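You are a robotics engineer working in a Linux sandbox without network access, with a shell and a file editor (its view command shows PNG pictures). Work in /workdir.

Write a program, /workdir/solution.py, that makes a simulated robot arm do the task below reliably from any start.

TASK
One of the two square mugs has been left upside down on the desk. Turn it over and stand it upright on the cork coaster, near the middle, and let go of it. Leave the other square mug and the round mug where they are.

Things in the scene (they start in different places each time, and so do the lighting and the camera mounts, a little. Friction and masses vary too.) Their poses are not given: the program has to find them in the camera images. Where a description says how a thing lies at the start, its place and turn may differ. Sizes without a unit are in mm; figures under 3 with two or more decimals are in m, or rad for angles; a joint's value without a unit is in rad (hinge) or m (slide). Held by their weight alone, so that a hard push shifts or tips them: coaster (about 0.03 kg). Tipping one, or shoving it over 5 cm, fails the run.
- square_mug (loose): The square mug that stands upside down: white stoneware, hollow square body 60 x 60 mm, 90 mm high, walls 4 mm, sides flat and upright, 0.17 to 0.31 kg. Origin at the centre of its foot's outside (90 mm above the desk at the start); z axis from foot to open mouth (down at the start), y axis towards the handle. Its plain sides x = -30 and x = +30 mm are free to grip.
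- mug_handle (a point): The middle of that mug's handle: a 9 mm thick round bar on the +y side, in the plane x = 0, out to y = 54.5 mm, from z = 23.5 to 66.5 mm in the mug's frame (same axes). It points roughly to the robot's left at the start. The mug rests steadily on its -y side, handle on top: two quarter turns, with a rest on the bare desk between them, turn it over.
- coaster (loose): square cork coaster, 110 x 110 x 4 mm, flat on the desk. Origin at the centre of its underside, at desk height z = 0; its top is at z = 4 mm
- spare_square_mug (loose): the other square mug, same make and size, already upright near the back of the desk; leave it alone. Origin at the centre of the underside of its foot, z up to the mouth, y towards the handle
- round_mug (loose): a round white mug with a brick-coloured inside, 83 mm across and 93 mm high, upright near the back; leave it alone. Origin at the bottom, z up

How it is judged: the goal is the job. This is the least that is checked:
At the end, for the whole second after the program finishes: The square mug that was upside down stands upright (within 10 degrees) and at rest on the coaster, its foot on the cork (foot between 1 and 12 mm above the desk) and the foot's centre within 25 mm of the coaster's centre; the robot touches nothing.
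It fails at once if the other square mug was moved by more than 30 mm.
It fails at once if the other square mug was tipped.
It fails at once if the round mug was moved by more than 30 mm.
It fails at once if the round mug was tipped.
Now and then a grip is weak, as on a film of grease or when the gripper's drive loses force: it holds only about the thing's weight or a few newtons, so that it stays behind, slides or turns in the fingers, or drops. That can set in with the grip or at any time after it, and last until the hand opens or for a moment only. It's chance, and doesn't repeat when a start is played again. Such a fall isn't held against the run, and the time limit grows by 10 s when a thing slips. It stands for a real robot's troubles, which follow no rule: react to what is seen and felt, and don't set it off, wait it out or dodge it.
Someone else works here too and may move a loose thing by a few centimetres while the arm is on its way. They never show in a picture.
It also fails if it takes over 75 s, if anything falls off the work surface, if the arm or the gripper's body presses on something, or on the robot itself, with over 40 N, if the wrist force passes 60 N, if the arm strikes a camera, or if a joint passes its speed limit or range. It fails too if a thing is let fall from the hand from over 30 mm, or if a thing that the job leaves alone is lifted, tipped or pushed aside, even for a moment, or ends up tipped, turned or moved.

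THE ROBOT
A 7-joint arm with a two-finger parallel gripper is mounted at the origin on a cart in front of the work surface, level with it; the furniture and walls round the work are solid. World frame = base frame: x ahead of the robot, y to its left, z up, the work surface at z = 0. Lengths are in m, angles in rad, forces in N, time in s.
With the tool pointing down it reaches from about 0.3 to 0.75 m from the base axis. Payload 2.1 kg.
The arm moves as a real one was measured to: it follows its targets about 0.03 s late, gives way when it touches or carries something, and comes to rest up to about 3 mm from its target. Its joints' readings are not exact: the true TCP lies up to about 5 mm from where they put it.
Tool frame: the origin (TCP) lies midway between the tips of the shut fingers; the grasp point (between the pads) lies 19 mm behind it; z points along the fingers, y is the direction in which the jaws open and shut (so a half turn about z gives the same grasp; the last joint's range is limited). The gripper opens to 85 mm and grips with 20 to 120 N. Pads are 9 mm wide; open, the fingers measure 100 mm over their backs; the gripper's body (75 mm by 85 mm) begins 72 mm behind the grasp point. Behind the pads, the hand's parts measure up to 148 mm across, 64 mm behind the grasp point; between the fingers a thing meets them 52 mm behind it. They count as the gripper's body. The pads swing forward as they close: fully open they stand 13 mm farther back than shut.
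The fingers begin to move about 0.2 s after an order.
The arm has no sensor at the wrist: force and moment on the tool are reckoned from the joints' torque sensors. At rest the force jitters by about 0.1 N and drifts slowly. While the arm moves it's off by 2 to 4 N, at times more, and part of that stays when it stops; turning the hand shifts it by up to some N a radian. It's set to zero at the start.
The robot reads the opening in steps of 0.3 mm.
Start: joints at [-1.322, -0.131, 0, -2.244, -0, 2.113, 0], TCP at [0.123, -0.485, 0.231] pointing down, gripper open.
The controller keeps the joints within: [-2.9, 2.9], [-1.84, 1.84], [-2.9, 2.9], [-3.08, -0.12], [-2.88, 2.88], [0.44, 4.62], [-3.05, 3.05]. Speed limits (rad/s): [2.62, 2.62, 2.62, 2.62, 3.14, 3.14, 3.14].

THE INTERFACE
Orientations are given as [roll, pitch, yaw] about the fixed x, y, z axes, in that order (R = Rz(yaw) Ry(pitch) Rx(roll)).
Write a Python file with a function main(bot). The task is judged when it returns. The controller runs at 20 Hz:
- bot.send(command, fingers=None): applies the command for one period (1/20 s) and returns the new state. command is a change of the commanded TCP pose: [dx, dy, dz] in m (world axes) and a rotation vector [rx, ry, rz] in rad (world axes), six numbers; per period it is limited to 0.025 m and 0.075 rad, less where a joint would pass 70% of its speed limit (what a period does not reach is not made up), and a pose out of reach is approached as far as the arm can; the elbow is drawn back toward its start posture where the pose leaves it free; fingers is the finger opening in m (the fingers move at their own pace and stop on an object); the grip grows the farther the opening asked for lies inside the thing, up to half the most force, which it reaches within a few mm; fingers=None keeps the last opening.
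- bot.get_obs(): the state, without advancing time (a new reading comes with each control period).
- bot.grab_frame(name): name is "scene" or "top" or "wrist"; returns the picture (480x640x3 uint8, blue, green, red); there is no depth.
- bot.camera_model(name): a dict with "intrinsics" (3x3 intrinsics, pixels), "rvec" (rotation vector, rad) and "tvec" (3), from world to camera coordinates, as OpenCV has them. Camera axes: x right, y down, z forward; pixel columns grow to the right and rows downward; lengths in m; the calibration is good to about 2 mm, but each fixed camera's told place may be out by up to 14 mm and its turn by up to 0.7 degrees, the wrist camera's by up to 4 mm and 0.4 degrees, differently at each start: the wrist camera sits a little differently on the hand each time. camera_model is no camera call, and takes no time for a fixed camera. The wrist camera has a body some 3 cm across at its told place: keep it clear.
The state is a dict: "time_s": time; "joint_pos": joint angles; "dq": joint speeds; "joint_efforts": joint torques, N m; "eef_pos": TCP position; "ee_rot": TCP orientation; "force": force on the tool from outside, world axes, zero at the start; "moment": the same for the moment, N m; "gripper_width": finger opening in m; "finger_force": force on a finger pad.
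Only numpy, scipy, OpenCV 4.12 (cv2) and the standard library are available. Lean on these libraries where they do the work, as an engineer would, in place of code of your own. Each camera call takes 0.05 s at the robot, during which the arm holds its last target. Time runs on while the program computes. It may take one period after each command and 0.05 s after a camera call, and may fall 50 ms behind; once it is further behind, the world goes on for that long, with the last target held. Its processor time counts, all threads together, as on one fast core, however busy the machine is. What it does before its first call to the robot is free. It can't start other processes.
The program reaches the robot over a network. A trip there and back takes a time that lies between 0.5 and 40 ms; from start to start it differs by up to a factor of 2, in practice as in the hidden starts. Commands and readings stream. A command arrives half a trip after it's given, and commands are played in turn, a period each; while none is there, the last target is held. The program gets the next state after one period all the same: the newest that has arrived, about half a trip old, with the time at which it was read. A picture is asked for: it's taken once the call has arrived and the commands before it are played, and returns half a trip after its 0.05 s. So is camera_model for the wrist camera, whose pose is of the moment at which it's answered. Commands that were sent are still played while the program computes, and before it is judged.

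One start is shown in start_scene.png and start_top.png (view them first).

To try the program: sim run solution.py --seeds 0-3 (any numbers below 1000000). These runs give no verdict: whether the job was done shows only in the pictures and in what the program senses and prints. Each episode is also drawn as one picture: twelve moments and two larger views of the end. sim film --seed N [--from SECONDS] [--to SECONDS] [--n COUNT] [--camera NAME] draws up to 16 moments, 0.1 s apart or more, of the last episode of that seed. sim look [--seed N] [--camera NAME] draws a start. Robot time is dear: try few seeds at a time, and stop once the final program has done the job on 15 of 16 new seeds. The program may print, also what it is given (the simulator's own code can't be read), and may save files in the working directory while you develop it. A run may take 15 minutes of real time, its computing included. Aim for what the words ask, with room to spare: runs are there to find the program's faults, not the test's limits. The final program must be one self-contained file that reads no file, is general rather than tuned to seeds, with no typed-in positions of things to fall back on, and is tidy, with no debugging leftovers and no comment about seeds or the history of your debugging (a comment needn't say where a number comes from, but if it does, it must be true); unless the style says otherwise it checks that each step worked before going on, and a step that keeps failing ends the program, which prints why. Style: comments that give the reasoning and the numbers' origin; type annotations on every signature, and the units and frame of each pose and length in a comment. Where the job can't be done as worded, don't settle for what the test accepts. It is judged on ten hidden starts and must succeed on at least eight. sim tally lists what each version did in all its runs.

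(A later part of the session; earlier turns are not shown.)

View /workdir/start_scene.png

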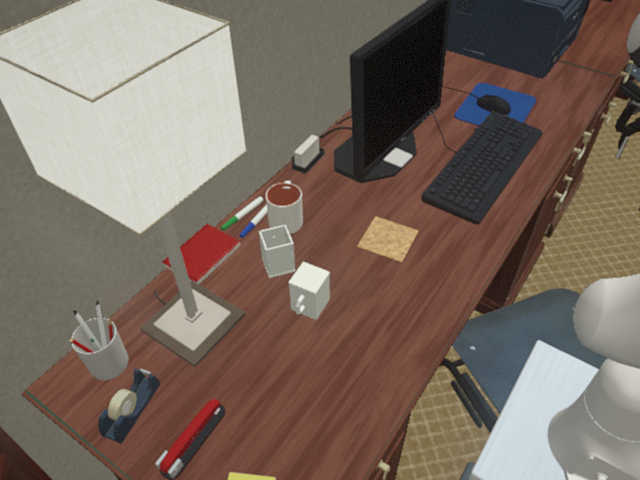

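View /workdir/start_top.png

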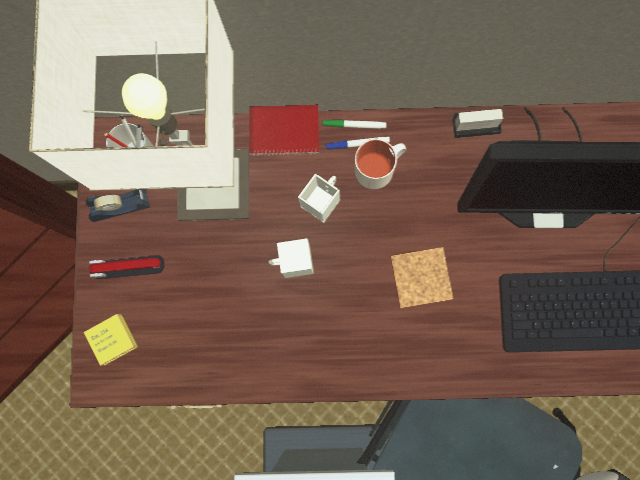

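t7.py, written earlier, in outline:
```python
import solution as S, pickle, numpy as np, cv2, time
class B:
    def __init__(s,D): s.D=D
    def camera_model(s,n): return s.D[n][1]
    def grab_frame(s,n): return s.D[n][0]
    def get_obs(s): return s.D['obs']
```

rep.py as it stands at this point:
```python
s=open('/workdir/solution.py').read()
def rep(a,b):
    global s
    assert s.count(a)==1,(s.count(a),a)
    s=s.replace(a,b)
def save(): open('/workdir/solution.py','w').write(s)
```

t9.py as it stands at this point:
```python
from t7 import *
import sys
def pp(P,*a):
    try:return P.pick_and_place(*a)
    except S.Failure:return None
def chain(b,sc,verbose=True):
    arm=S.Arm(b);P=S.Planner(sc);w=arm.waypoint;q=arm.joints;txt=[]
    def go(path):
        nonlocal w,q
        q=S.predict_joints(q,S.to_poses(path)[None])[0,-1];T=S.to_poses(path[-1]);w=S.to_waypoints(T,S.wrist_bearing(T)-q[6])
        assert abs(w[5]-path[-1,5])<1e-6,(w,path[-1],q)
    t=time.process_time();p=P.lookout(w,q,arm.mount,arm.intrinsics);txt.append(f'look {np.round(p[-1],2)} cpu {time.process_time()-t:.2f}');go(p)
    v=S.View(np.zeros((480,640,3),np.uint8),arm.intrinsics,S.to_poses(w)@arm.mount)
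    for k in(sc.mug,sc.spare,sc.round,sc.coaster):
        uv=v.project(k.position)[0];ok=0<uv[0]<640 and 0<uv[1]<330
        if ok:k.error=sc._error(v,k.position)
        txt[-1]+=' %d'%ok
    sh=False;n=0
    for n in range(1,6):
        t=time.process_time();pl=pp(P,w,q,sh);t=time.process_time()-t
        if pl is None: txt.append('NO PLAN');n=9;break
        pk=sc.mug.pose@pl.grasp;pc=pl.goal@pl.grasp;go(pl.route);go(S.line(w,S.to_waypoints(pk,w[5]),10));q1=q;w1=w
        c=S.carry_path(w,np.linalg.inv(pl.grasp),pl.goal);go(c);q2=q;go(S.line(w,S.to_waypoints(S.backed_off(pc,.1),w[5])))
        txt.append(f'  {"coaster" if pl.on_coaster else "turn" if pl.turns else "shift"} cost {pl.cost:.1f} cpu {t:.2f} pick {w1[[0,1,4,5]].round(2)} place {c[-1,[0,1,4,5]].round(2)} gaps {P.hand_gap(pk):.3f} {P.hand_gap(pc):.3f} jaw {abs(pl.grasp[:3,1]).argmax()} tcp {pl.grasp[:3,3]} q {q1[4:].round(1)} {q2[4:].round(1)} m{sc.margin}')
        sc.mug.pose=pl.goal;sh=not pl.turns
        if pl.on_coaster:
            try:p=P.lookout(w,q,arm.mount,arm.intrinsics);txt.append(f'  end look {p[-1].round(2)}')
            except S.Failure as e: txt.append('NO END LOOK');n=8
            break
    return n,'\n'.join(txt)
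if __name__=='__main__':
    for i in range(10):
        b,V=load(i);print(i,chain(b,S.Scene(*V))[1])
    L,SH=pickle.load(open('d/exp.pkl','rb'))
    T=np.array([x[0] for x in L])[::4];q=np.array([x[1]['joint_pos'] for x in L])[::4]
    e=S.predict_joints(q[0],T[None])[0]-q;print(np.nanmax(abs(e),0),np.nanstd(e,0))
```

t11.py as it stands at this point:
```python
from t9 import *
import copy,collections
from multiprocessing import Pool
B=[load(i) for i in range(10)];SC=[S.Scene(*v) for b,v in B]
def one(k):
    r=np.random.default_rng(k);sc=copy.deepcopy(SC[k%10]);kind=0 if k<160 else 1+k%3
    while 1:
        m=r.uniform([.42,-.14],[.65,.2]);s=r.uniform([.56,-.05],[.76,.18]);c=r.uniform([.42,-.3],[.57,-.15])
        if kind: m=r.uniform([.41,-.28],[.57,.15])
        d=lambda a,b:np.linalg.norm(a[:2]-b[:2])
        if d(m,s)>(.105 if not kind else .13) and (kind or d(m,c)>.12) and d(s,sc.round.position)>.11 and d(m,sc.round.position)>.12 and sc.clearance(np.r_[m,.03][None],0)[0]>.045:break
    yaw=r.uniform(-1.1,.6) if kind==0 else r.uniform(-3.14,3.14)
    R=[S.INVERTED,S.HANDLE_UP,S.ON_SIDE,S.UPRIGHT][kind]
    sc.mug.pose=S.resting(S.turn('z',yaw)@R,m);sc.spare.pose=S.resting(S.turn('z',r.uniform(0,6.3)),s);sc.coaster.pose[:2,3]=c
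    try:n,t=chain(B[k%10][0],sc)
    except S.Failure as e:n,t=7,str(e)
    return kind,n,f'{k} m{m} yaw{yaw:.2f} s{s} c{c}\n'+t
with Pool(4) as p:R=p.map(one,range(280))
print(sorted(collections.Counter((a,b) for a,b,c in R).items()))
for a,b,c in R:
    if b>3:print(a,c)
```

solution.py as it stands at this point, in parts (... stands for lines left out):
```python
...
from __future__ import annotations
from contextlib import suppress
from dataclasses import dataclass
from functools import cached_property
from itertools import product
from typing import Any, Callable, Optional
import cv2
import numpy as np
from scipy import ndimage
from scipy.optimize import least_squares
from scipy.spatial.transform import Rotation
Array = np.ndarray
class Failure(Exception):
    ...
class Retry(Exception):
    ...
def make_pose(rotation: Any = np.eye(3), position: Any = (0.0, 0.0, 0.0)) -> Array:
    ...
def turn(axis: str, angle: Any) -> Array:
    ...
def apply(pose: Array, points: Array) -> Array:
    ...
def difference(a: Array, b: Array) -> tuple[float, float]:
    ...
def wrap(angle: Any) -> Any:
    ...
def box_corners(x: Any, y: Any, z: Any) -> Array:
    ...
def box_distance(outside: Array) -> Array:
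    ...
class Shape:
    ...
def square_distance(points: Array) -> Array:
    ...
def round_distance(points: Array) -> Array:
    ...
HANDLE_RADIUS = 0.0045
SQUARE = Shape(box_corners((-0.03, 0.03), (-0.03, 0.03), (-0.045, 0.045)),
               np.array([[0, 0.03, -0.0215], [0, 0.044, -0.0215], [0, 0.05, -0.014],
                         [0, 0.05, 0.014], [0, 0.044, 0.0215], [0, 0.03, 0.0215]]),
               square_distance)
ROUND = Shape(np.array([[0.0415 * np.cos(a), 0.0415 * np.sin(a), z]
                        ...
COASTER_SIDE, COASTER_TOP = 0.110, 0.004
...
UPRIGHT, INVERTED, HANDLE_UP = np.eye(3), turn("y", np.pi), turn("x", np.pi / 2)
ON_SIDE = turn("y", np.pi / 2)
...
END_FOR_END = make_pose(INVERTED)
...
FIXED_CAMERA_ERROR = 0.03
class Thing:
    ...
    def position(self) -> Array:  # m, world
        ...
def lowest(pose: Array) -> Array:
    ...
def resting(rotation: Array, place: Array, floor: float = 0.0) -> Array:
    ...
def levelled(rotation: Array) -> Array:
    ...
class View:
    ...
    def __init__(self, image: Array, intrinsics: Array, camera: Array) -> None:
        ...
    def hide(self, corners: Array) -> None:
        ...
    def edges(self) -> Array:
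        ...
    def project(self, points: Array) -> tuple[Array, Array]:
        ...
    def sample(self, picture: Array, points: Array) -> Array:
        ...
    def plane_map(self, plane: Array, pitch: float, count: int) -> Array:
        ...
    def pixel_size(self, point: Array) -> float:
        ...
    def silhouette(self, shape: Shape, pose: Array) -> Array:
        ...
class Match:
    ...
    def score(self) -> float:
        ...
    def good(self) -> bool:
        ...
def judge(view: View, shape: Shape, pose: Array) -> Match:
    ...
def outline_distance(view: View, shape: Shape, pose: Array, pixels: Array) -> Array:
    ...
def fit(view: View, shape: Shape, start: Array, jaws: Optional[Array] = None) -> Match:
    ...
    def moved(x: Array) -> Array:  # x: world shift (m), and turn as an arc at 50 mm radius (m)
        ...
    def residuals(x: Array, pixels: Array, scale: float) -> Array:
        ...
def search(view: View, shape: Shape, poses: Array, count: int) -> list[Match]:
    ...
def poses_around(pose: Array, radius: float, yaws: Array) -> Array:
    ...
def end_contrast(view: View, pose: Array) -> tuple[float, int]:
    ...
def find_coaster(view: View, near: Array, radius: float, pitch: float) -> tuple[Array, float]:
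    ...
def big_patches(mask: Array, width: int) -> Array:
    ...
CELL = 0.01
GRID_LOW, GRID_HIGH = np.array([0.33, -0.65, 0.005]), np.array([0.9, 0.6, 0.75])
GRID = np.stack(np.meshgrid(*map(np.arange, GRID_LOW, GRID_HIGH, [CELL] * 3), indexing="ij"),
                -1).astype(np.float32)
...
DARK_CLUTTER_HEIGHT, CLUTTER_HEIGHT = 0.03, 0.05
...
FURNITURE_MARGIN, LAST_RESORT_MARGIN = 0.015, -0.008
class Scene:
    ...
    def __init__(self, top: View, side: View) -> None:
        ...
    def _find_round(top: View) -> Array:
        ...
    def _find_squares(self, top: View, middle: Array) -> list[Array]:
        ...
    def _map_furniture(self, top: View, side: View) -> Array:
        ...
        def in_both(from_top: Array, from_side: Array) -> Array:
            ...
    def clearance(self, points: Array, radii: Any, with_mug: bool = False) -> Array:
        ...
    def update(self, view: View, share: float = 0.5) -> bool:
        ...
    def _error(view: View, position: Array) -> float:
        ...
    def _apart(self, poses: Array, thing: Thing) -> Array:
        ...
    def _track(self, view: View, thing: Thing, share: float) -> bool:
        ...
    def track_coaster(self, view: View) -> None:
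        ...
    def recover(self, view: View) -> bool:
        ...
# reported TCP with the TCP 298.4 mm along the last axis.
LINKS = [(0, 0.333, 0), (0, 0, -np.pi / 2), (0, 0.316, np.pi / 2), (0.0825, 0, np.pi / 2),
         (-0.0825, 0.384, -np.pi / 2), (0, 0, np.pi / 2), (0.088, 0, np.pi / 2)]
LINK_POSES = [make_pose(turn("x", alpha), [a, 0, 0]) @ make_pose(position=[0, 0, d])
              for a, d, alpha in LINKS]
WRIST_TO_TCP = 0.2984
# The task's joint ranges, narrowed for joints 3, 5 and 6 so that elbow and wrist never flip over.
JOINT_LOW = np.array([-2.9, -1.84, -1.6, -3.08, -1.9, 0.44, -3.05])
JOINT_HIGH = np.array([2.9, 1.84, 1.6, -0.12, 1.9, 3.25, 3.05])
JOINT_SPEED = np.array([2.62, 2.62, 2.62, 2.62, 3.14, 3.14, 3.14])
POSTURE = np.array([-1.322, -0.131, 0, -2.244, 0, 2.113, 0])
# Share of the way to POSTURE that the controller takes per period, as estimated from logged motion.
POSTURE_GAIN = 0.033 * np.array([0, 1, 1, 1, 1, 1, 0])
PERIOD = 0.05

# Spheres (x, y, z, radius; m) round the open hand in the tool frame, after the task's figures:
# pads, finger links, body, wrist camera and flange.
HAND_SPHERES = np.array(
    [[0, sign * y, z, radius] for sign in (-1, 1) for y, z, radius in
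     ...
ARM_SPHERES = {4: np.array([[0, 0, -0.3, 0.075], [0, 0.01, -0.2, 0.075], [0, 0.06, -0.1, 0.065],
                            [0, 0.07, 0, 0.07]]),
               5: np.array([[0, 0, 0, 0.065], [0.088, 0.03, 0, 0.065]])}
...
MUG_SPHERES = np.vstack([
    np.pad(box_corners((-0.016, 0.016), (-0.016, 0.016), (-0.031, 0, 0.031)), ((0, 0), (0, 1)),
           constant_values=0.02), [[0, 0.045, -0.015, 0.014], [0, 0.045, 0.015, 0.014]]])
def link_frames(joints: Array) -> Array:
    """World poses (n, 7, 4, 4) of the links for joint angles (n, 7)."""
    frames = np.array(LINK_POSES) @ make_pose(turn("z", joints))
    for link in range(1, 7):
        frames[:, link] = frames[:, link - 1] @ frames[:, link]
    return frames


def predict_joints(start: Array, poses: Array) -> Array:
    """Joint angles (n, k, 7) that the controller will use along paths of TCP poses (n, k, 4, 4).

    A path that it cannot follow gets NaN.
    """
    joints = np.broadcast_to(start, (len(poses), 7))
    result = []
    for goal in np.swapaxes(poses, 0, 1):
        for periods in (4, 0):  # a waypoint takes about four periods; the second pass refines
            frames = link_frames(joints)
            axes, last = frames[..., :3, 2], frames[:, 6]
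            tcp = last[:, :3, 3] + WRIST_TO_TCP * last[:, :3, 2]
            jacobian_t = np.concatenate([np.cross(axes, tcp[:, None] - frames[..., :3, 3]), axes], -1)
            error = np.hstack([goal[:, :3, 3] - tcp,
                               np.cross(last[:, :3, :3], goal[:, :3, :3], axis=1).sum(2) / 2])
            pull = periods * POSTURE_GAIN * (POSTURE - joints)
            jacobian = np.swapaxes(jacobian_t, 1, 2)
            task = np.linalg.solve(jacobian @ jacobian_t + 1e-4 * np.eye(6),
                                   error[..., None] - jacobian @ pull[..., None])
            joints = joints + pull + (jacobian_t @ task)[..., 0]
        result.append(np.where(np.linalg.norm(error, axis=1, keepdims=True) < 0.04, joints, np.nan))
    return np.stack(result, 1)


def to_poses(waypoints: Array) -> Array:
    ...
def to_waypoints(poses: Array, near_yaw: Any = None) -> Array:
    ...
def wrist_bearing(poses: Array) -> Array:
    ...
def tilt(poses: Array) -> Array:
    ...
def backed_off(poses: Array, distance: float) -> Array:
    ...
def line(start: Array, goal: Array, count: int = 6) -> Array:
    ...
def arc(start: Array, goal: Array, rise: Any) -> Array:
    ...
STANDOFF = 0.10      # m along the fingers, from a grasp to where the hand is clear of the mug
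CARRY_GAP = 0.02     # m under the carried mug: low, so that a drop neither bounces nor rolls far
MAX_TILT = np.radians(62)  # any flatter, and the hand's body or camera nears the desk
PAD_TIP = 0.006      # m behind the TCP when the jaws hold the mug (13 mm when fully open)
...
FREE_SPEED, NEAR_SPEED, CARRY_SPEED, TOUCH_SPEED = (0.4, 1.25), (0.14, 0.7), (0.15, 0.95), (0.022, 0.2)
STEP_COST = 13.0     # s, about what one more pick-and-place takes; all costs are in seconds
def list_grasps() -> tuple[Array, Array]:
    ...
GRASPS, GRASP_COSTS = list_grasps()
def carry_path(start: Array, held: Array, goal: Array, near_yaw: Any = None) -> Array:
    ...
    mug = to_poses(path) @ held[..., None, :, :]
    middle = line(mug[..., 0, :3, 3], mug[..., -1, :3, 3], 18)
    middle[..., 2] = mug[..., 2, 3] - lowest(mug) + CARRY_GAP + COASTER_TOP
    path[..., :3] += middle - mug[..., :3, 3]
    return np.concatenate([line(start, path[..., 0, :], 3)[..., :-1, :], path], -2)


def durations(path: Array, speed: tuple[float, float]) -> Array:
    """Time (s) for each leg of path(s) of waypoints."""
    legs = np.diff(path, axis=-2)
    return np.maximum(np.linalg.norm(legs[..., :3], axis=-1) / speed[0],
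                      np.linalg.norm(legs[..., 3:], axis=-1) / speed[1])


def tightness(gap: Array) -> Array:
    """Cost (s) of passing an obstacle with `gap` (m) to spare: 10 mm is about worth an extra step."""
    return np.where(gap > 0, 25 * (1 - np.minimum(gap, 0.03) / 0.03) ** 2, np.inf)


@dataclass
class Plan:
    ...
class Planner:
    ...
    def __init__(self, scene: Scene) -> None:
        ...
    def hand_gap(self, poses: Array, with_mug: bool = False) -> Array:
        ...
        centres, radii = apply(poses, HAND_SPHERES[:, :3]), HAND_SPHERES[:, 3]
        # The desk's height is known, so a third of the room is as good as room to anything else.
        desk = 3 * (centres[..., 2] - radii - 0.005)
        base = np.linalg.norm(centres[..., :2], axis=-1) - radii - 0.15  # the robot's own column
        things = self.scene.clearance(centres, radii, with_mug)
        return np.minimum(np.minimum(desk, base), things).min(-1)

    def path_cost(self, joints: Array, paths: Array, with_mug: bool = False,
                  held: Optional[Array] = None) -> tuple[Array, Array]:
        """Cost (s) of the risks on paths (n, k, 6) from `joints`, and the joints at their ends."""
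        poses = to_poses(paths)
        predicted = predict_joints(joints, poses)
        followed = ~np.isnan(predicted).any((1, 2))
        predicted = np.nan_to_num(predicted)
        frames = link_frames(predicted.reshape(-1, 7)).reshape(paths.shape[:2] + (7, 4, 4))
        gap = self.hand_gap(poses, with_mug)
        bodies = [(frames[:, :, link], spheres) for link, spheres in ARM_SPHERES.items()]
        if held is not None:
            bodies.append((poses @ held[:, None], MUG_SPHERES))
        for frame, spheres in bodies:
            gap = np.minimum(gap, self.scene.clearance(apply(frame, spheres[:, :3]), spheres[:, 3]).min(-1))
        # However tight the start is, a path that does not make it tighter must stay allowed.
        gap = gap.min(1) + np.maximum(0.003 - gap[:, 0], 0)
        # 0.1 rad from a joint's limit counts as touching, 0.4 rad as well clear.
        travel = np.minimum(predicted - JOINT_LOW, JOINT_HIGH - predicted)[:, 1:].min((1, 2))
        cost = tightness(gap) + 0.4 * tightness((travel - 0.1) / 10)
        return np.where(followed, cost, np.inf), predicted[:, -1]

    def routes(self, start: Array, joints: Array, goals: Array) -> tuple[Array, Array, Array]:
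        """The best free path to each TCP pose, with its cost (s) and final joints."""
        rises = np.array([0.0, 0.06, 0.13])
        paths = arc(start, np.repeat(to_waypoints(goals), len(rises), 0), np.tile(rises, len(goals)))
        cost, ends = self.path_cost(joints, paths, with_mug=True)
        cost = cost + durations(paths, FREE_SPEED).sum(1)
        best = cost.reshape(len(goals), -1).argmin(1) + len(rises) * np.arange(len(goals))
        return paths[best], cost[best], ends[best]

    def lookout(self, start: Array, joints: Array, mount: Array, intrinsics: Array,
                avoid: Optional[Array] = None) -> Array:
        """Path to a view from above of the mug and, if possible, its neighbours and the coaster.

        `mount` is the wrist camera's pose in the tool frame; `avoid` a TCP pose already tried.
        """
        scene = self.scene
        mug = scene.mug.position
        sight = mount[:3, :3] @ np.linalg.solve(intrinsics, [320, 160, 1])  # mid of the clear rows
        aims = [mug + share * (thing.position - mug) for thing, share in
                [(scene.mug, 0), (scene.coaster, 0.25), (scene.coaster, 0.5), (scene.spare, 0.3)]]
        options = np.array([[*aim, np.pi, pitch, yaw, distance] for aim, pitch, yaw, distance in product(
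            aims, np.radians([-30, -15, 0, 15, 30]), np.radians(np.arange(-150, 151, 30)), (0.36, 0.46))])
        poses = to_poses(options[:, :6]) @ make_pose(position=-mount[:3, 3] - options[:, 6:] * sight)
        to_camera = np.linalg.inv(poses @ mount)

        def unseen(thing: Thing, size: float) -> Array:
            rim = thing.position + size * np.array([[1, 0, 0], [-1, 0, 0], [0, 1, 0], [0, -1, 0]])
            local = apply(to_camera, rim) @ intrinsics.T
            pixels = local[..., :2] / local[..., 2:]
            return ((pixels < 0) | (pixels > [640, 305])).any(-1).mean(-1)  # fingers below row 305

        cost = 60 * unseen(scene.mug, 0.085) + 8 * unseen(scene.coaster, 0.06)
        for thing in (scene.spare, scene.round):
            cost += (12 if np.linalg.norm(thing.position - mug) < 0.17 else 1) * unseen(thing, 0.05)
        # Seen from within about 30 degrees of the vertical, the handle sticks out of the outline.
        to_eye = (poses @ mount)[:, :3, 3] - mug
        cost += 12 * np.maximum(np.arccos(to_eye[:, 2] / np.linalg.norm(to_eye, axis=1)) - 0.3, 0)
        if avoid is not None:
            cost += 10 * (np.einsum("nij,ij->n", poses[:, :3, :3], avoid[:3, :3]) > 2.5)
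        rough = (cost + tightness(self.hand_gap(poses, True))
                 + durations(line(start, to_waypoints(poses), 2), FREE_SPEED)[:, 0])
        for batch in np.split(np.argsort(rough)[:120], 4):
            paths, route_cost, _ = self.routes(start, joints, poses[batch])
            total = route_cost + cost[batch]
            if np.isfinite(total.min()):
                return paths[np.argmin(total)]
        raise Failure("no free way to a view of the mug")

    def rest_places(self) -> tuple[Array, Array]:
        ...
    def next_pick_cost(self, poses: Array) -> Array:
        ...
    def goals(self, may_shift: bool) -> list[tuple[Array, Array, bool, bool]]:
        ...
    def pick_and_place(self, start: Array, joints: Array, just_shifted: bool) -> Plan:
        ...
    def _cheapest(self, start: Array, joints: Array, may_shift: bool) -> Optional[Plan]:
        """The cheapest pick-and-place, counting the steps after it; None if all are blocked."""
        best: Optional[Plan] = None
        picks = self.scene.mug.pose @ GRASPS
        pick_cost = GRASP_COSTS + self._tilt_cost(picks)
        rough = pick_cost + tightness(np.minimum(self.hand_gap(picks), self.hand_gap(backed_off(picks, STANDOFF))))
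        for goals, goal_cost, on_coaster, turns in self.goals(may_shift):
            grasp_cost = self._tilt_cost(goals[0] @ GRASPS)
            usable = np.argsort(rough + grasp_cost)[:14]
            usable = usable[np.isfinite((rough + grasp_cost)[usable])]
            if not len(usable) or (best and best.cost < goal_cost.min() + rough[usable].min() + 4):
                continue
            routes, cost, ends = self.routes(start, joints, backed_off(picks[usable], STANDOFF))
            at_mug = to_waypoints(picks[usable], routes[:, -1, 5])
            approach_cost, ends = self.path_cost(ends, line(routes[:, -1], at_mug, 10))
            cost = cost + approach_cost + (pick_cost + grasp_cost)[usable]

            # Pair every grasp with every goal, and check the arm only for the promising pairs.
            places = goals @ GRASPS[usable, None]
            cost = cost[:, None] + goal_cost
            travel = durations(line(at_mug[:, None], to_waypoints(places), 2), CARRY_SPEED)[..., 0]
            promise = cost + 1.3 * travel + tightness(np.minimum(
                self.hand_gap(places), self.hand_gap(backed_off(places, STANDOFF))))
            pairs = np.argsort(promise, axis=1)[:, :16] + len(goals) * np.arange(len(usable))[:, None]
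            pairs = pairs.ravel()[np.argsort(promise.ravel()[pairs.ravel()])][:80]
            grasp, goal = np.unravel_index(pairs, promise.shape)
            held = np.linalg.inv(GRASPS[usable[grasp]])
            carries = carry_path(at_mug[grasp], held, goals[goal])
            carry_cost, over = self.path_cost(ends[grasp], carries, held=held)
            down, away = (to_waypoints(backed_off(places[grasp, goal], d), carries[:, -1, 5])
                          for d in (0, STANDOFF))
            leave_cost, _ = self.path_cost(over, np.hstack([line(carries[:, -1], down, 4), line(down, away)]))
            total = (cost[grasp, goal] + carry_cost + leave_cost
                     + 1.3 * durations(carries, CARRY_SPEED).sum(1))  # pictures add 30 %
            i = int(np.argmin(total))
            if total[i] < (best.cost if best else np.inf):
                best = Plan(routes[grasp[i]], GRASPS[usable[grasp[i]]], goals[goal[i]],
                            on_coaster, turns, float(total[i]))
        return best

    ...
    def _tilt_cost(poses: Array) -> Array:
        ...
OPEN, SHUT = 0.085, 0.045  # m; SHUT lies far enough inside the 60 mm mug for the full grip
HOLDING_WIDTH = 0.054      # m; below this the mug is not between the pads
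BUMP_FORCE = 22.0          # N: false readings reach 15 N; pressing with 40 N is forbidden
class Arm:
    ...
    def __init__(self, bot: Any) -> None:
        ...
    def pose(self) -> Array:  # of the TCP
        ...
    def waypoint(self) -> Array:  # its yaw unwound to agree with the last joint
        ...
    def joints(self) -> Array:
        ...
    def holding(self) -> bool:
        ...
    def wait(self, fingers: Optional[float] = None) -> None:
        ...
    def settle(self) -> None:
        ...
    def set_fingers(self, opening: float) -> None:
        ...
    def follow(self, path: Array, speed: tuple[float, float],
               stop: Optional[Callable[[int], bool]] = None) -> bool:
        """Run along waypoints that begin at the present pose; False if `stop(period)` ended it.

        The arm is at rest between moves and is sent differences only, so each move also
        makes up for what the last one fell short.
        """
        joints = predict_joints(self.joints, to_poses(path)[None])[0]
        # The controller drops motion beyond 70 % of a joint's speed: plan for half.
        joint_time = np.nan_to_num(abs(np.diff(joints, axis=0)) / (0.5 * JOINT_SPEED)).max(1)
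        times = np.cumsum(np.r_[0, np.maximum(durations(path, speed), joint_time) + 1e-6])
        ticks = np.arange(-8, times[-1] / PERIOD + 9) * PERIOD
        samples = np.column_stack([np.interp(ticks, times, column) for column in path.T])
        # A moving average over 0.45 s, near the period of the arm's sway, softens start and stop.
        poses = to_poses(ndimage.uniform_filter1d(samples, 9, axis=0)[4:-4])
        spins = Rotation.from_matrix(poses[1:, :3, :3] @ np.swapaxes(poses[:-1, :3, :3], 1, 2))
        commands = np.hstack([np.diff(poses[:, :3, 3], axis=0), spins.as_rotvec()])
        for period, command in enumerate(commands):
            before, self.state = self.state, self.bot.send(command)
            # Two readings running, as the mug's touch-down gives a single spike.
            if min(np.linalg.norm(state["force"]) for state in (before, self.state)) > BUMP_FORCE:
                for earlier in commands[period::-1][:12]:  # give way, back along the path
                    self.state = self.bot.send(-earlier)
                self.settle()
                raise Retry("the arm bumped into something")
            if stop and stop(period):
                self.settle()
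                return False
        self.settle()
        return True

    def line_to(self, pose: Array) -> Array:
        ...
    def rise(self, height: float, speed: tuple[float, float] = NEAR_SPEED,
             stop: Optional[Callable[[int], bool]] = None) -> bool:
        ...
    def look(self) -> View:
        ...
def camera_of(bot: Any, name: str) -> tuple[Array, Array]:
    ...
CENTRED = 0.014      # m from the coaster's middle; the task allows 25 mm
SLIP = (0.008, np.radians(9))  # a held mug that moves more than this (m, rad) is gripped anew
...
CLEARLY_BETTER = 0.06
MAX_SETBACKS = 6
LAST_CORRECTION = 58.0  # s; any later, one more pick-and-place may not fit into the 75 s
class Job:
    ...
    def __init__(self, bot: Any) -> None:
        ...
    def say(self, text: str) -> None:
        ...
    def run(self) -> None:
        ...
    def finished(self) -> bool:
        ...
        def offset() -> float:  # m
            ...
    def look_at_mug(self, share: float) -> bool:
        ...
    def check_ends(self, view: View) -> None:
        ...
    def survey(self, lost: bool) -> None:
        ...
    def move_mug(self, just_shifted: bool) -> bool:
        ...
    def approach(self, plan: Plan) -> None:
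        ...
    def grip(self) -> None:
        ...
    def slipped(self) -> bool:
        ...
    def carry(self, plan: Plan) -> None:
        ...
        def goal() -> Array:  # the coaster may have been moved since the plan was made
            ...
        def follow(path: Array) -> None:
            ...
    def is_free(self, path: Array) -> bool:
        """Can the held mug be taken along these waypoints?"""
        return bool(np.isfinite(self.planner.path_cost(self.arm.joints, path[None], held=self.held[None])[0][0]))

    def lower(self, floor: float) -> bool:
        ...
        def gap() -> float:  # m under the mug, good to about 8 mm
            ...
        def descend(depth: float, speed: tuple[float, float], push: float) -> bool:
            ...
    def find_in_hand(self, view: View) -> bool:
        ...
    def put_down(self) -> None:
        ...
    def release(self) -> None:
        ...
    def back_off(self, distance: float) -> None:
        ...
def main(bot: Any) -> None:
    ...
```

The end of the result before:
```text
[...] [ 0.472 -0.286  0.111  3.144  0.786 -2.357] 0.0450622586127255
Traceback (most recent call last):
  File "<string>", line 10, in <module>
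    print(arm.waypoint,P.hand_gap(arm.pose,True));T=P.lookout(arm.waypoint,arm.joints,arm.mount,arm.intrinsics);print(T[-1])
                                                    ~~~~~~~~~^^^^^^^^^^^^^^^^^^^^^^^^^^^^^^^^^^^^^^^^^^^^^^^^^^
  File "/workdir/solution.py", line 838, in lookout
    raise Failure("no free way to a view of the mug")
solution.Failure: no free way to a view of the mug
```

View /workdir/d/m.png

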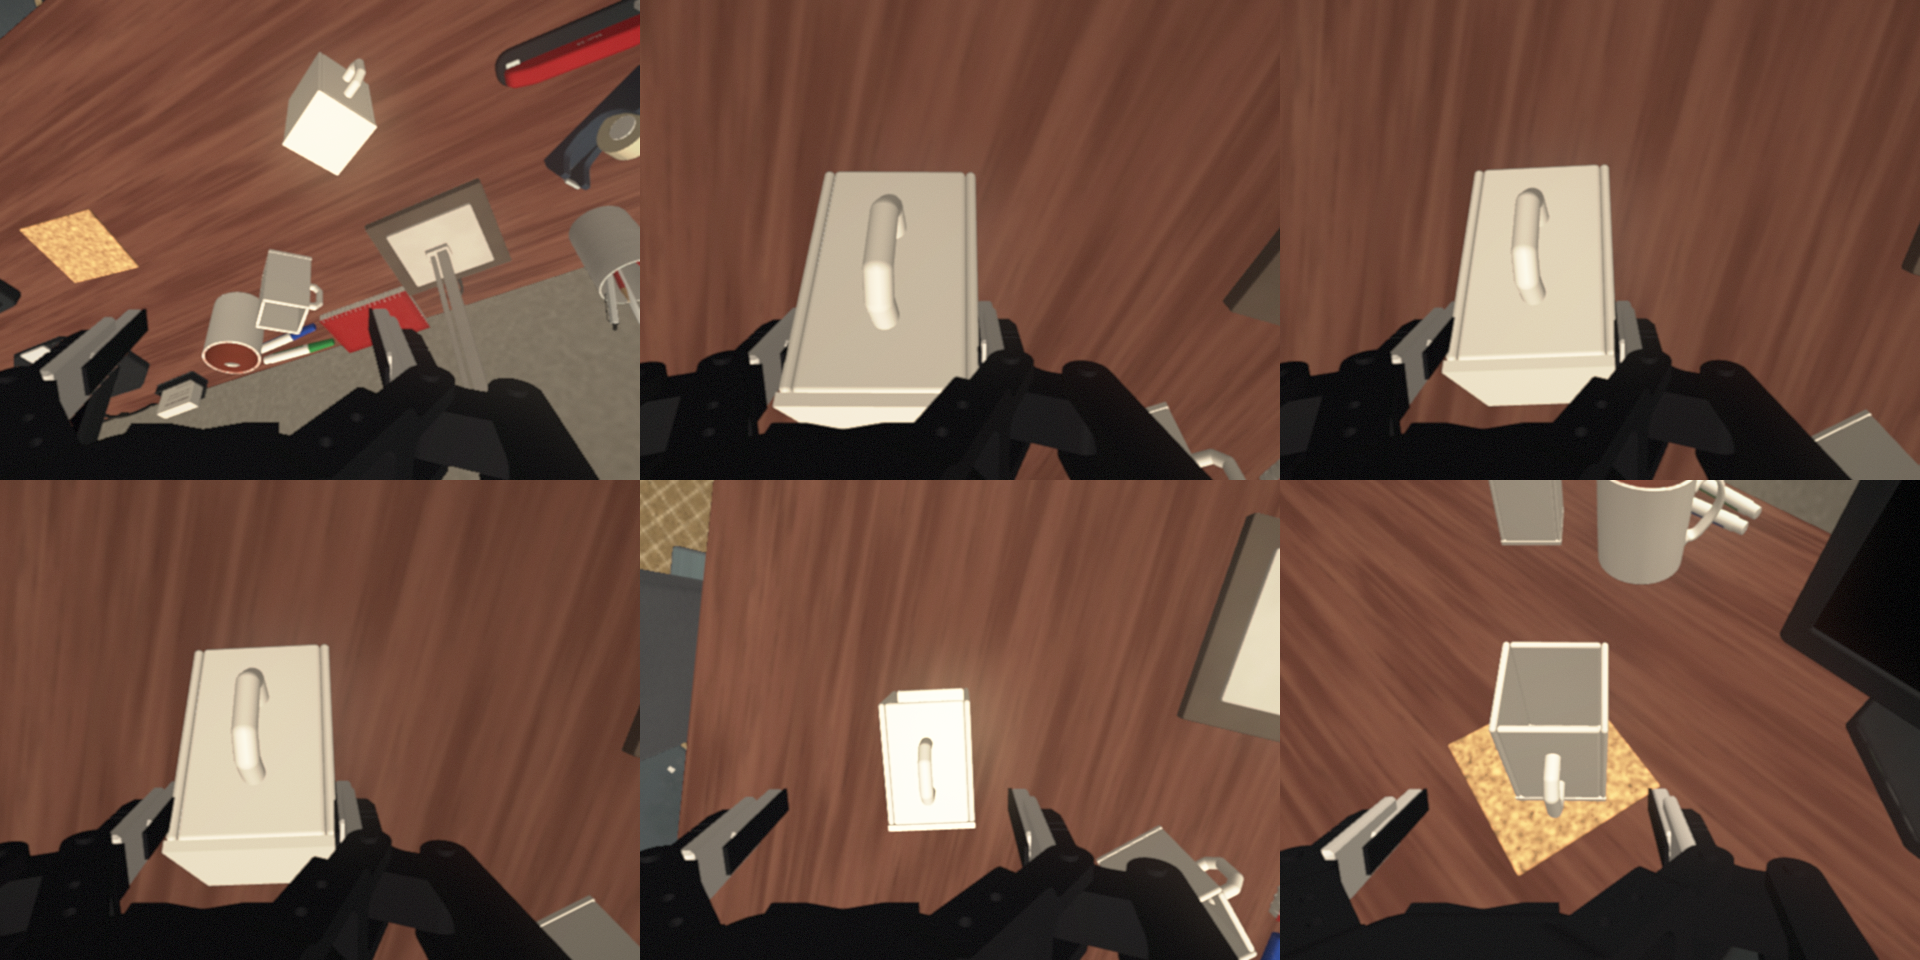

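```bash
cd /workdir; cat > t16.py <<'E'
from t7 import *
import glob
SH,L=pickle.load(open('d/r7.pkl','rb'))
for c,o in L[::12]: print(round(o['time_s'],1),o['joint_pos'].round(2),o['eef_pos'].round(2),o['ee_rot'][1:].round(2))
A=[];b=[];X=[]
def J(q):
    F=S.link_frames(q[None])[0];p=F[-1][:3,3]+F[-1][:3,2]*.2984
    return np.array([np.r_[np.cross(f[:3,2],p-f[:3,3]),f[:3,2]] for f in F]).T
for f in glob.glob('d/r*.pkl'):
    SH,L=pickle.load(open(f,'rb'));q=np.array([o['joint_pos'] for c,o in L]);t=np.array([o['time_s'] for c,o in L])
    N=[np.linalg.svd(J((q[k]+q[k+1])/2))[2][-1] for k in range(len(q)-1)]
    for i in range(0,len(q)-9,4):
        if t[i+8]-t[i]>.42: continue
        n=[N[k]*np.sign(N[k]@N[i]) for k in range(i,i+8)]
        A.append(np.mean([n[k]*(S.POSTURE-q[i+k]) for k in range(8)],0));b.append(np.mean([n[k]@(q[i+k+1]-q[i+k]) for k in range(8)]));X.append(np.r_[q[i+4],n[4],np.linalg.norm(q[i+8]-q[i])])
A=np.array(A);b=np.array(b);X=np.array(X);pickle.dump((A,b,X),open('d/ns.pkl','wb'))
x=np.linalg.lstsq(A,b,rcond=None)[0];print(len(b),x.round(4),b.std(),(b-A@x).std(),(b-A@S.POSTURE_GAIN).std())
r=b-A@S.POSTURE_GAIN
for i in np.argsort(-abs(r))[:12]:print(X[i].round(2),b[i].round(4),(A[i]@S.POSTURE_GAIN).round(4))
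E
python3 t16.py
```

```text
0.8 [-1.32 -0.13  0.   -2.25 -0.    2.11  0.  ] [ 0.12 -0.48  0.23] [ 0.   -1.32]
1.4 [-1.18 -0.62  0.11 -2.56  0.06  2.05  0.03] [ 0.19 -0.34  0.29] [-0.12 -1.14]
2.0 [-0.78 -1.11  0.34 -2.71  0.23  1.9   0.25] [ 0.29 -0.13  0.34] [-0.29 -0.88]
2.6 [-0.42 -1.01  0.7  -2.61  0.32  2.09  0.62] [0.39 0.08 0.34] [-0.46 -0.62]
3.2 [-0.36 -0.8   0.84 -2.51  0.19  2.24  0.83] [0.43 0.17 0.32] [-0.52 -0.52]
4.0 [-0.4  -0.73  0.92 -2.35  0.    2.13  1.18] [0.44 0.19 0.35] [-0.61 -0.73]
4.6 [-0.83 -0.62  1.5  -2.29 -0.14  2.18  1.71] [0.46 0.21 0.22] [-0.73 -0.99]
5.2 [-1.17 -0.79  1.9  -2.2  -0.01  2.25  1.86] [0.46 0.22 0.11] [-0.79 -1.1 ]
6.0 [-1.21 -0.83  1.92 -2.23  0.02  2.31  1.84] [0.47 0.21 0.09] [-0.79 -1.11]
6.8 [-1.24 -0.85  1.94 -2.25  0.05  2.35  1.82] [0.48 0.19 0.08] [-0.79 -1.11]
7.4 [-1.34 -0.9   2.01 -2.27  0.07  2.47  1.81] [0.49 0.16 0.04] [-0.79 -1.1 ]
8.1 [-1.34 -0.9   2.01 -2.27  0.08  2.47  1.8 ] [0.49 0.16 0.04] [-0.79 -1.1 ]
8.8 [-1.41 -0.62  1.92 -2.36  0.13  2.5   1.63] [0.49 0.13 0.07] [-0.51 -1.19]
9.5 [-1.8  -0.25  1.96 -2.43  0.43  2.48  1.17] [0.48 0.07 0.07] [ 0.03 -1.35]
10.1 [-1.7  -0.33  1.9  -2.42  0.52  2.46  1.14] [0.48 0.08 0.07] [ 0.   -1.34]
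11.1 [-1.67 -0.37  1.87 -2.41  0.58  2.44  1.1 ] [0.48 0.08 0.07] [ 0.   -1.34]
11.7 [-1.35 -0.34  1.51 -2.39  0.48  2.31  1.16] [0.48 0.08 0.13] [ 0.01 -1.34]
12.3 [-1.11 -0.3   1.25 -2.36  0.37  2.23  1.24] [0.48 0.08 0.17] [ 0.01 -1.34]
13.1 [-1.11 -0.28  1.42 -2.4   0.02  2.34  1.61] [0.47 0.1  0.14] [-0.26 -1.32]
13.7 [-1.29 -0.61  1.81 -2.36 -0.05  2.35  1.85] [0.47 0.11 0.11] [-0.65 -1.3 ]
14.5 [-1.3  -0.76  1.89 -2.32 -0.04  2.32  1.91] [0.47 0.11 0.09] [-0.79 -1.29]
15.1 [-1.39 -0.8   1.94 -2.34 -0.01  2.41  1.88] [0.48 0.09 0.07] [-0.79 -1.3 ]
15.8 [-1.47 -0.85  2.   -2.36  0.02  2.49  1.87] [0.49 0.06 0.04] [-0.79 -1.3 ]
16.4 [-1.52 -0.87  2.03 -2.36  0.03  2.54  1.86] [0.49 0.05 0.03] [-0.79 -1.3 ]
17.2 [-1.51 -0.85  2.01 -2.37  0.03  2.53  1.85] [0.49 0.05 0.04] [-0.77 -1.32]
17.9 [-1.8  -0.52  1.94 -2.39  0.19  2.51  1.61] [ 0.5  -0.03  0.06] [-0.38 -1.59]
18.6 [-2.31 -0.37  2.06 -2.32  0.64  2.4   1.2 ] [ 0.5  -0.11  0.07] [ 0.1  -1.91]
19.3 [-2.77 -0.52  2.14 -2.2   1.24  2.05  0.79] [ 0.51 -0.2   0.07] [ 0.57 -2.23]
20.0 [-2.88 -0.73  2.06 -2.15  1.54  1.74  0.67] [ 0.52 -0.24  0.06] [ 0.78 -2.36]
20.8 [-2.88 -0.75  2.06 -2.14  1.55  1.73  0.66] [ 0.52 -0.24  0.06] [ 0.78 -2.36]
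21.4 [-2.88 -0.77  2.06 -2.14  1.57  1.73  0.65] [ 0.52 -0.24  0.05] [ 0.78 -2.36]
21.9 [-2.88 -0.81  2.06 -2.14  1.6   1.7   0.64] [ 0.52 -0.24  0.04] [ 0.78 -2.36]
22.6 [-2.88 -0.82  2.06 -2.13  1.61  1.7   0.64] [ 0.52 -0.24  0.04] [ 0.78 -2.36]
23.1 [-2.89 -0.77  1.91 -2.14  1.49  1.59  0.64] [ 0.48 -0.28  0.1 ] [ 0.79 -2.36]
781 [-0.001  0.029  0.031  0.065  0.031  0.005 -0.001] 0.0074147958249816915 0.001640128157755998 0.002056599784418173
[-0.9   0.23  1.15 -2.23 -0.99  1.84  2.38  0.56 -0.33 -0.65 -0.03  0.26  0.27 -0.14  1.13] 0.0088 0.0349
[-0.98 -0.14  1.12 -2.37 -0.69  2.14  2.06  0.69  0.16 -0.66  0.02 -0.16 -0.11  0.11  1.16] 0.0027 0.0224
[-2.89 -0.77  1.91 -2.14  1.49  1.59  0.64 -0.28  0.57  0.43 -0.01 -0.38  0.52  0.04  0.17] -0.0067 0.0113
[-0.78  0.19  1.03 -2.23 -0.8   1.87  2.43  0.62 -0.24 -0.68 -0.03  0.22  0.18 -0.14  1.1 ] 0.0159 0.0298
[-2.88 -0.79  1.98 -2.14  1.54  1.65  0.64 -0.32  0.54  0.46 -0.   -0.37  0.51  0.01  0.2 ] -0.0057 0.008
[-0.61  0.45  0.94 -2.09 -1.08  1.62  2.56 -0.53  0.33  0.64  0.03 -0.28 -0.31  0.14  0.95] -0.0296 -0.0411
[-0.36  0.61  0.76 -1.92 -1.09  1.48  2.66 -0.52  0.29  0.65  0.03 -0.31 -0.32  0.14  0.7 ] -0.0318 -0.0413
[-0.21  0.72  0.62 -1.78 -1.07  1.42  2.69 -0.52  0.24  0.66  0.04 -0.33 -0.32  0.15  0.41] -0.0307 -0.0399
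[-0.56  0.23  0.86 -2.16 -0.88  1.92  2.33  0.63 -0.2  -0.69 -0.03  0.21  0.18 -0.12  0.99] 0.0183 0.0274
[-2.88 -0.81  2.04 -2.13  1.59  1.69  0.64 -0.36  0.51  0.48  0.   -0.36  0.5  -0.01  0.11] -0.003 0.0055
[-0.87 -0.15  1.01 -2.37 -0.54  2.12  2.06  0.7   0.14 -0.67  0.02 -0.16 -0.08  0.12  1.11] 0.012 0.0205
[-0.54  0.43  0.86 -2.07 -0.88  1.68  2.64 -0.56  0.28  0.66  0.04 -0.28 -0.25  0.17  0.71] -0.0271 -0.0349
```

```bash
cd /workdir; python3 -c "
from t7 import *
import glob
A,b,X=pickle.load(open('d/ns.pkl','rb'))
for lo,hi in((0,.15),(.15,.4),(.4,2)):
    m=(X[:,14]>lo)&(X[:,14]<hi)&(X[:,0]>-2.5);x=np.linalg.lstsq(A[m],b[m],rcond=None)[0];print(m.sum(),x.round(4),b[m].std(),(b[m]-A[m]@x).std())
m=(X[:,0]>-2.5);p=A[m]@S.POSTURE_GAIN
for lo in np.arange(-.045,.04,.007):
    k=(p>lo)&(p<lo+.007)
    if k.any():print(round(p[k].mean(),4),b[m][k].mean().round(4),k.sum())
for f in sorted(glob.glob('d/r*.pkl')):
    SH,L=pickle.load(open(f,'rb'));q=np.array([o['joint_pos'] for c,o in L]);t=np.array([o['time_s'] for c,o in L])
    T=np.array([S.to_poses(np.r_[o['eef_pos'],o['ee_rot']]) for c,o in L])[::4]
    e=[np.nanmax(abs(S.predict_joints(q[4*k],T[None,k+1:k+21])[0]-q[::4][k+1:k+21])) for k in range(0,len(T)-21,8)]
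    print(f,q[np.argmin(abs(t-3.1))][:3].round(2),q[:,2].min().round(2),q[:,2].max().round(2),np.round(e,2))
"
```

```text
423 [-0.     0.032  0.032 -0.017  0.033  0.032 -0.   ] 0.0052954045938572855 0.00043175653477753925
153 [-0.     0.03   0.032  0.126  0.031  0.013 -0.001] 0.008943161315007931 0.0009313880935858407
191 [-0.003  0.037  0.025 -0.004  0.029 -0.005 -0.002] 0.009574356180838486 0.002423544200502029
-0.0408 -0.0307 3
-0.0333 -0.0273 3
-0.0269 -0.0231 3
-0.0192 -0.0181 5
-0.0123 -0.0116 38
-0.006 -0.006 129
0.0012 0.0013 335
0.0064 0.0067 193
0.0129 0.0137 42
0.0215 0.0178 11
0.0278 0.0198 4
0.0349 0.0088 1
d/r0.pkl [-0.43 -0.25  0.37] -0.16 0.42 [0.03 0.01 0.01 0.01 0.01 0.05 0.05 0.04 0.02 0.02 0.01 0.   0.03 0.04 0.01 0.01 0.01 0.01 0.01 0.02 0.02 0.01 0.01 0.   0.   0.   0.01 0.  ]
d/r1.pkl [-0.53 -0.14  0.52] -0.15 0.57 [0.04 0.02 0.01 0.01 0.01 0.01 0.02 0.02 0.01 0.01 0.02 0.   0.02 0.02 0.01 0.   0.01 0.01 0.01 0.01 0.01 0.02 0.01 0.01 0.01 0.01]
d/r2.pkl [-0.72 -0.52  0.46] -0.17 1.18 [0.21 0.1  0.09 0.03 0.02 0.01 0.   0.02 0.03 0.01 0.02 0.03 0.01]
d/r3.pkl [-0.7  -0.49  0.48] -0.17 0.54 [0.02 0.01 0.01 0.01 0.01 0.   0.04 0.04 0.01 0.02 0.02 0.   0.03 0.03 0.01 0.02 0.02 0.01]
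d/r4.pkl [-0.62 -0.15  0.6 ] -0.33 0.68 [0.07 0.05 0.01 0.01 0.01 0.03 0.03 0.01 0.02 0.02 0.02 0.01 0.05 0.06 0.01 0.03 0.04 0.01]
d/r5.pkl [-0.67 -0.44  0.53] -0.24 0.91 [0.1  0.09 0.04 0.02 0.01 0.01 0.01 0.02 0.01 0.02 0.01 0.01 0.02 0.02]
d/r6.pkl [-0.72 -0.51  0.45] -0.11 1.06 [0.11 0.08 0.04 0.01 0.02 0.03 0.03 0.04 0.01 0.01 0.01 0.01]
d/r7.pkl [-0.38 -0.81  0.85] 0.0 2.15 [0.05 0.07 0.06 0.03 0.04 0.18 0.18 0.01 0.07 0.07 0.1 ]
```

```bash
cd /workdir; python3 - <<'E'
from rep import *
import rep as R
rep("POSTURE_GAIN = 0.033","POSTURE_GAIN = 0.032")
rep("-1.84, -1.6, -3.08","-1.84, -1.4, -3.08");rep("1.84, 1.6, -0.12","1.84, 1.4, -0.12")
rep('''def predict_joints(start: Array, poses: Array) -> Array:
    """Joint angles (n, k, 7) that the controller will use along paths of TCP poses (n, k, 4, 4).

    A path that it cannot follow gets NaN.
    """
    joints = np.broadcast_to(start, (len(poses), 7))
    result = []
    for goal in np.swapaxes(poses, 0, 1):
        for periods in (4, 0):  # a waypoint takes about four periods; the second pass refines
''','''def predict_joints(start: Array, paths: Array, speed: tuple[float, float]) -> Array:
    """Joint angles (n, k, 7) that the controller will use along paths of waypoints (n, k, 6).

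    The speed (m/s, rad/s) matters because the elbow creeps. A path out of reach gets NaN.
    """
    joints = np.broadcast_to(start, (len(paths), 7))
    # Starting and settling add about 0.5 s to a move.
    times = np.pad(durations(paths, speed) + 0.5 / (paths.shape[1] - 1), ((0, 0), (1, 0)))
    result = []
    for goal, time in zip(np.swapaxes(to_poses(paths), 0, 1), times.T):
        for periods in (time[:, None] / PERIOD, 0):  # the second pass only refines
''')
# move durations() ahead of predict_joints' section
i=R.s.index("def durations(");j=R.s.index("def tightness(");d=R.s[i:j];R.s=R.s[:i]+R.s[j:]
rep("def predict_joints(",d.replace('"""Time (s) for each leg of path(s) of waypoints."""','"""Time (s) for each leg of path(s) of waypoints, at a speed (m/s, rad/s)."""')+"def predict_joints(")
rep('''    def path_cost(self, joints: Array, paths: Array, with_mug: bool = False,
''','''    def path_cost(self, joints: Array, paths: Array, speed: tuple[float, float], with_mug: bool = False,
''')
rep("predicted = predict_joints(joints, poses)","predicted = predict_joints(joints, paths, speed)")
rep('''        travel = np.minimum(predicted - JOINT_LOW, JOINT_HIGH - predicted)[:, 1:].min((1, 2))
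''','''        travel = np.minimum(predicted - JOINT_LOW, JOINT_HIGH - predicted)
        travel = (travel + np.maximum(0.15 - travel[:, :1], 0)).min((1, 2))
''')
rep("self.path_cost(joints, paths, with_mug=True)","self.path_cost(joints, paths, FREE_SPEED, with_mug=True)")
rep("line(routes[:, -1], at_mug, 10))","line(routes[:, -1], at_mug, 8), (0.05, 0.7))")
rep("            approach_cost, ends =","            # With its pictures and the grip, the approach averages 50 mm/s.\n            approach_cost, ends =")
rep("self.path_cost(ends[grasp], carries, held=held)","self.path_cost(ends[grasp], carries, CARRY_SPEED, held=held)")
rep('''            leave_cost, _ = self.path_cost(over, np.hstack([line(carries[:, -1], down, 4), line(down, away)]))
''','''            leaving = np.hstack([line(carries[:, -1], down, 4), line(down, away)])
            leave_cost, _ = self.path_cost(over, leaving, (0.05, 0.7))
''')
rep("predict_joints(self.joints, to_poses(path)[None])[0]","predict_joints(self.joints, path[None], speed)[0]")
rep('''        return bool(np.isfinite(self.planner.path_cost(self.arm.joints, path[None], held=self.held[None])[0][0]))''','''        cost, _ = self.planner.path_cost(self.arm.joints, path[None], CARRY_SPEED, held=self.held[None])
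        return bool(np.isfinite(cost[0]))''')
rep('''        for batch in np.split(np.argsort(rough)[:120], 4):
            paths, route_cost, _ = self.routes(start, joints, poses[batch])
            total = route_cost + cost[batch]
''','''        for batch in np.array_split(np.argsort(rough), 10):
            paths, route_cost, ends = self.routes(start, joints, poses[batch])
            # With the shoulder leant back, joints 1 and 3 wind against each other on the way down.
            total = (route_cost + cost[batch] + 20 * np.maximum(-0.25 - ends[:, 1], 0)
                     + 10 * np.maximum(abs(ends[:, 2]) - 0.5, 0))
''')
save()
t=open('t9.py').read()
t=t.replace('''    def go(path):
        nonlocal w,q
        q=S.predict_joints(q,S.to_poses(path)[None])[0,-1];''','''    Q=[]
    def go(path,sp=S.FREE_SPEED):
        nonlocal w,q
        ts=np.cumsum(np.r_[0,S.durations(path,sp)+1e-6]);tk=np.arange(-.2,ts[-1]+.4,.1);fine=np.column_stack([np.interp(tk,ts,c) for c in path.T])
        d=S.durations;S.durations=lambda p,s:np.full((1,len(fine)-1),.1-.5/(len(fine)-1))
        qq=S.predict_joints(q,fine[None],sp)[0];S.durations=d;Q.append(qq);q=qq[-1];''').replace("w[5]),10));q1","w[5]),10),(.05,1));q1").replace("go(c);q2","go(c,S.CARRY_SPEED);q2").replace(",.1),w[5])))",",.1),w[5])),(.05,1))").replace("    return n,","    Q=np.vstack(Q);chain.q=abs(Q).max(0);txt.append(f'  qmax {chain.q.round(2)}')\n    return n,")
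t=t[:t.index("    L,SH=pickle")]
open('t9.py','w').write(t)
t=open('t11.py').read()
t=t.replace("return kind,n,","return kind,n+(10 if chain.q[2]>1.2 or chain.q[4]>1.9 or chain.q[6]>2.98 else 0),")
open('t11.py','w').write(t)
E
OMP_NUM_THREADS=1 python3 t9.py | grep -E "look \[.*cpu|qmax" | cut -c1-150; OMP_NUM_THREADS=1 python3 t11.py | cut -c1-220
```

```text
0 look [ 0.56 -0.01  0.34  3.14 -0.26  0.  ] cpu 0.10 1 1 1 1
  qmax [1.32 0.56 0.45 2.52 1.01 2.66 2.58]
1 look [ 0.53 -0.03  0.32  3.14  0.   -0.  ] cpu 0.09 1 0 0 1
  qmax [nan nan nan nan nan nan nan]
2 look [ 0.62 -0.03  0.34  3.14  0.    1.57] cpu 0.10 1 1 1 1
  qmax [1.32 0.41 0.51 2.62 0.99 2.59 2.64]
3 look [ 0.46 -0.2   0.33  3.14  0.   -1.57] cpu 0.09 1 1 1 1
  qmax [1.32 0.61 0.88 2.6  1.01 2.61 2.67]
4 look [ 0.48 -0.14  0.33  3.14  0.   -1.57] cpu 0.07 1 1 1 1
  qmax [1.32 0.46 0.54 2.5  0.94 2.6  2.59]
5 look [ 0.49 -0.04  0.33  3.14  0.   -0.52] cpu 0.11 1 1 0 1
  qmax [1.32 0.56 0.93 2.6  1.01 2.61 2.68]
6 look [ 0.56 -0.05  0.34  3.14  0.    0.52] cpu 0.11 1 0 1 1
  qmax [1.32 0.5  0.86 2.61 1.07 2.59 2.65]
7 look [ 0.51 -0.2   0.33  3.14  0.   -0.52] cpu 0.11 1 1 0 1
  qmax [1.32 0.74 0.95 2.6  1.15 2.59 2.75]
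8 look [ 0.54 -0.09  0.32  3.14  0.   -0.  ] cpu 0.11 1 1 0 1
  qmax [1.32 0.44 0.76 2.62 0.98 2.59 2.66]
9 look [ 0.65 -0.06  0.33  3.14  0.   -0.52] cpu 0.09 1 1 0 1
  qmax [1.32 0.5  0.51 2.48 1.24 2.54 2.6 ]
[((0, 2), 68), ((0, 3), 87), ((0, 4), 1), ((0, 12), 4), ((1, 1), 13), ((1, 2), 27), ((2, 1), 14), ((2, 2), 25), ((2, 3), 1), ((3, 1), 40)]
0 31 m[0.424 0.146] yaw0.02 s[0.739 0.069] c[ 0.515 -0.211]
look [0.5  0.06 0.33 3.14 0.   0.52] cpu 0.09 1 0 1 1
  turn cost 21.8 cpu 0.21 pick [ 0.42  0.14 -0.52 -1.55] place [ 0.43 -0.03  1.05 -1.57] gaps 0.117 0.064 jaw 0 tcp [-0.    -0.003  0.005] q [-0.6  2.2  2.6] [0.9 1.8 0.4] m0.015
  coaster cost 4.0 cpu 0.15 pick [ 0.43 -0.04 -0.79 -1.57] place [ 0.52 -0.21  0.79 -2.09] gaps 0.067 0.092 jaw 0 tcp [-0.    -0.005 -0.005] q [-1.   2.2  2.7] [0.9 2.1 0.7] m0.015
  end look [ 0.44 -0.3   0.32  3.14  0.26 -2.09]
  qmax [1.32 0.59 1.24 2.63 1.01 2.59 2.67]
0 53 m[0.423 0.104] yaw0.29 s[0.626 0.165] c[ 0.436 -0.2  ]
look [ 0.51  0.08  0.34  3.14  0.   -0.52] cpu 0.12 1 1 0 1
  turn cost 21.5 cpu 0.24 pick [ 0.42  0.1  -0.52 -1.28] place [ 0.43  0.01  1.05 -1.57] gaps 0.099 0.064 jaw 0 tcp [-0.    -0.003  0.005] q [-0.9  2.3  2.5] [0.9 1.8 0.4] m0.015
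  coaster cost 4.0 cpu 0.19 pick [ 0.43 -0.   -0.79 -1.57] place [ 0.44 -0.2   0.79 -1.57] gaps 0.067 0.105 jaw 0 tcp [-0.    -0.005 -0.005] q [-0.9  2.1  2.7] [0.6 1.8 0.5] m0.015
  end look [ 0.41 -0.32  0.31  3.14  0.26 -1.57]
  qmax [1.32 0.6  1.21 2.62 0.94 2.6  2.68]
0 74 m[0.421 0.114] yaw-0.05 s[0.754 0.129] c[ 0.497 -0.156]
look [0.49 0.05 0.33 3.14 0.   0.52] cpu 0.09 1 0 1 1
  turn cost 23.1 cpu 0.20 pick [ 0.42  0.11 -0.52 -1.62] place [ 0.43  0.01  1.05 -1.57] gaps 0.117 0.064 jaw 0 tcp [-0.    -0.003  0.005] q [-0.6  2.2  2.6] [0.9 1.8 0.4] m0.015
  coaster cost 4.0 cpu 0.14 pick [ 0.43 -0.   -0.79 -1.57] place [ 0.5  -0.15  0.79 -1.83] gaps 0.067 0.102 jaw 0 tcp [-0.    -0.005 -0.005] q [-0.9  2.1  2.7] [0.8 2.  0.6] m0.015
  end look [ 0.42 -0.25  0.3   3.14  0.26 -2.09]
  qmax [1.32 0.59 1.29 2.64 0.97 2.6  2.68]
0 102 m[0.457 0.059] yaw0.42 s[0.725 0.018] c[ 0.523 -0.23 ]
look [0.51 0.06 0.34 3.14 0.   0.52] cpu 0.10 1 0 1 1
  turn cost 31.1 cpu 0.23 pick [ 0.45  0.07 -0.52 -1.16] place [ 0.43 -0.09  1.05 -1.57] gaps 0.159 0.094 jaw 0 tcp [ 0.     0.007 -0.012] q [-1.   2.4  2.3] [0.7 1.7 0.4] m0.015
  coaster cost 3.9 cpu 0.18 pick [ 0.43 -0.08 -0.79 -1.57] place [ 0.53 -0.23  0.79 -2.09] gaps 0.067 0.081 jaw 0 tcp [-0.    -0.005 -0.005] q [-1.1  2.2  2.6] [0.9 2.1 0.8] m0.015
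  end look [ 0.44 -0.32  0.3   3.14  0.26 -2.09]
  qmax [1.32 0.61 1.24 2.63 1.08 2.55 2.65]
0 141 m[0.589 0.199] yaw-0.45 s[ 0.56  -0.008] c[ 0.501 -0.21 ]
look [ 0.59 -0.03  0.32  3.14  0.   -0.  ] cpu 0.12 1 1 1 1
  shift cost 76.6 cpu 0.25 pick [ 0.59  0.19 -0.52  1.12] place [ 0.47  0.11 -0.52  1.82] gaps 0.011 0.040 jaw 0 tcp [ 0.    -0.007 -0.012] q [ 0.9  2.8 -1.7] [ 0.6  2.3 -2.3] m0.015
  turn cost 32.2 cpu 0.27 pick [0.47 0.12 0.79 1.82] place [ 0.43  0.12 -0.79  1.57] gaps 0.109 0.037 jaw 0 tcp [-0.    -0.005  0.005] q [-0.8  2.1 -0.6] [ 1.1  2.2 -2.6] m0.015
  shift cost 29.0 cpu 0.45 pick [ 0.43  0.12 -0.52  1.57] place [ 0.43  0.08 -0.52  1.92] gaps 0.053 0.028 jaw 0 tcp [-0.    -0.005  0.003] q [ 1.   2.5 -2.4] [ 0.6  2.3 -2.5] m0.015
  coaster cost 25.2 cpu 0.18 pick [0.43 0.09 0.79 1.92] place [ 0.5  -0.22 -0.79  1.05] gaps 0.103 0.089 jaw 0 tcp [0.    0.009 0.009] q [-1.   2.2 -0.5] [ 1.   2.  -2.5] m0.015
  end look [ 0.5  -0.19  0.35  3.14 -0.26  0.52]
  qmax [1.32 0.4  0.55 2.6  1.12 2.76 2.59]
```

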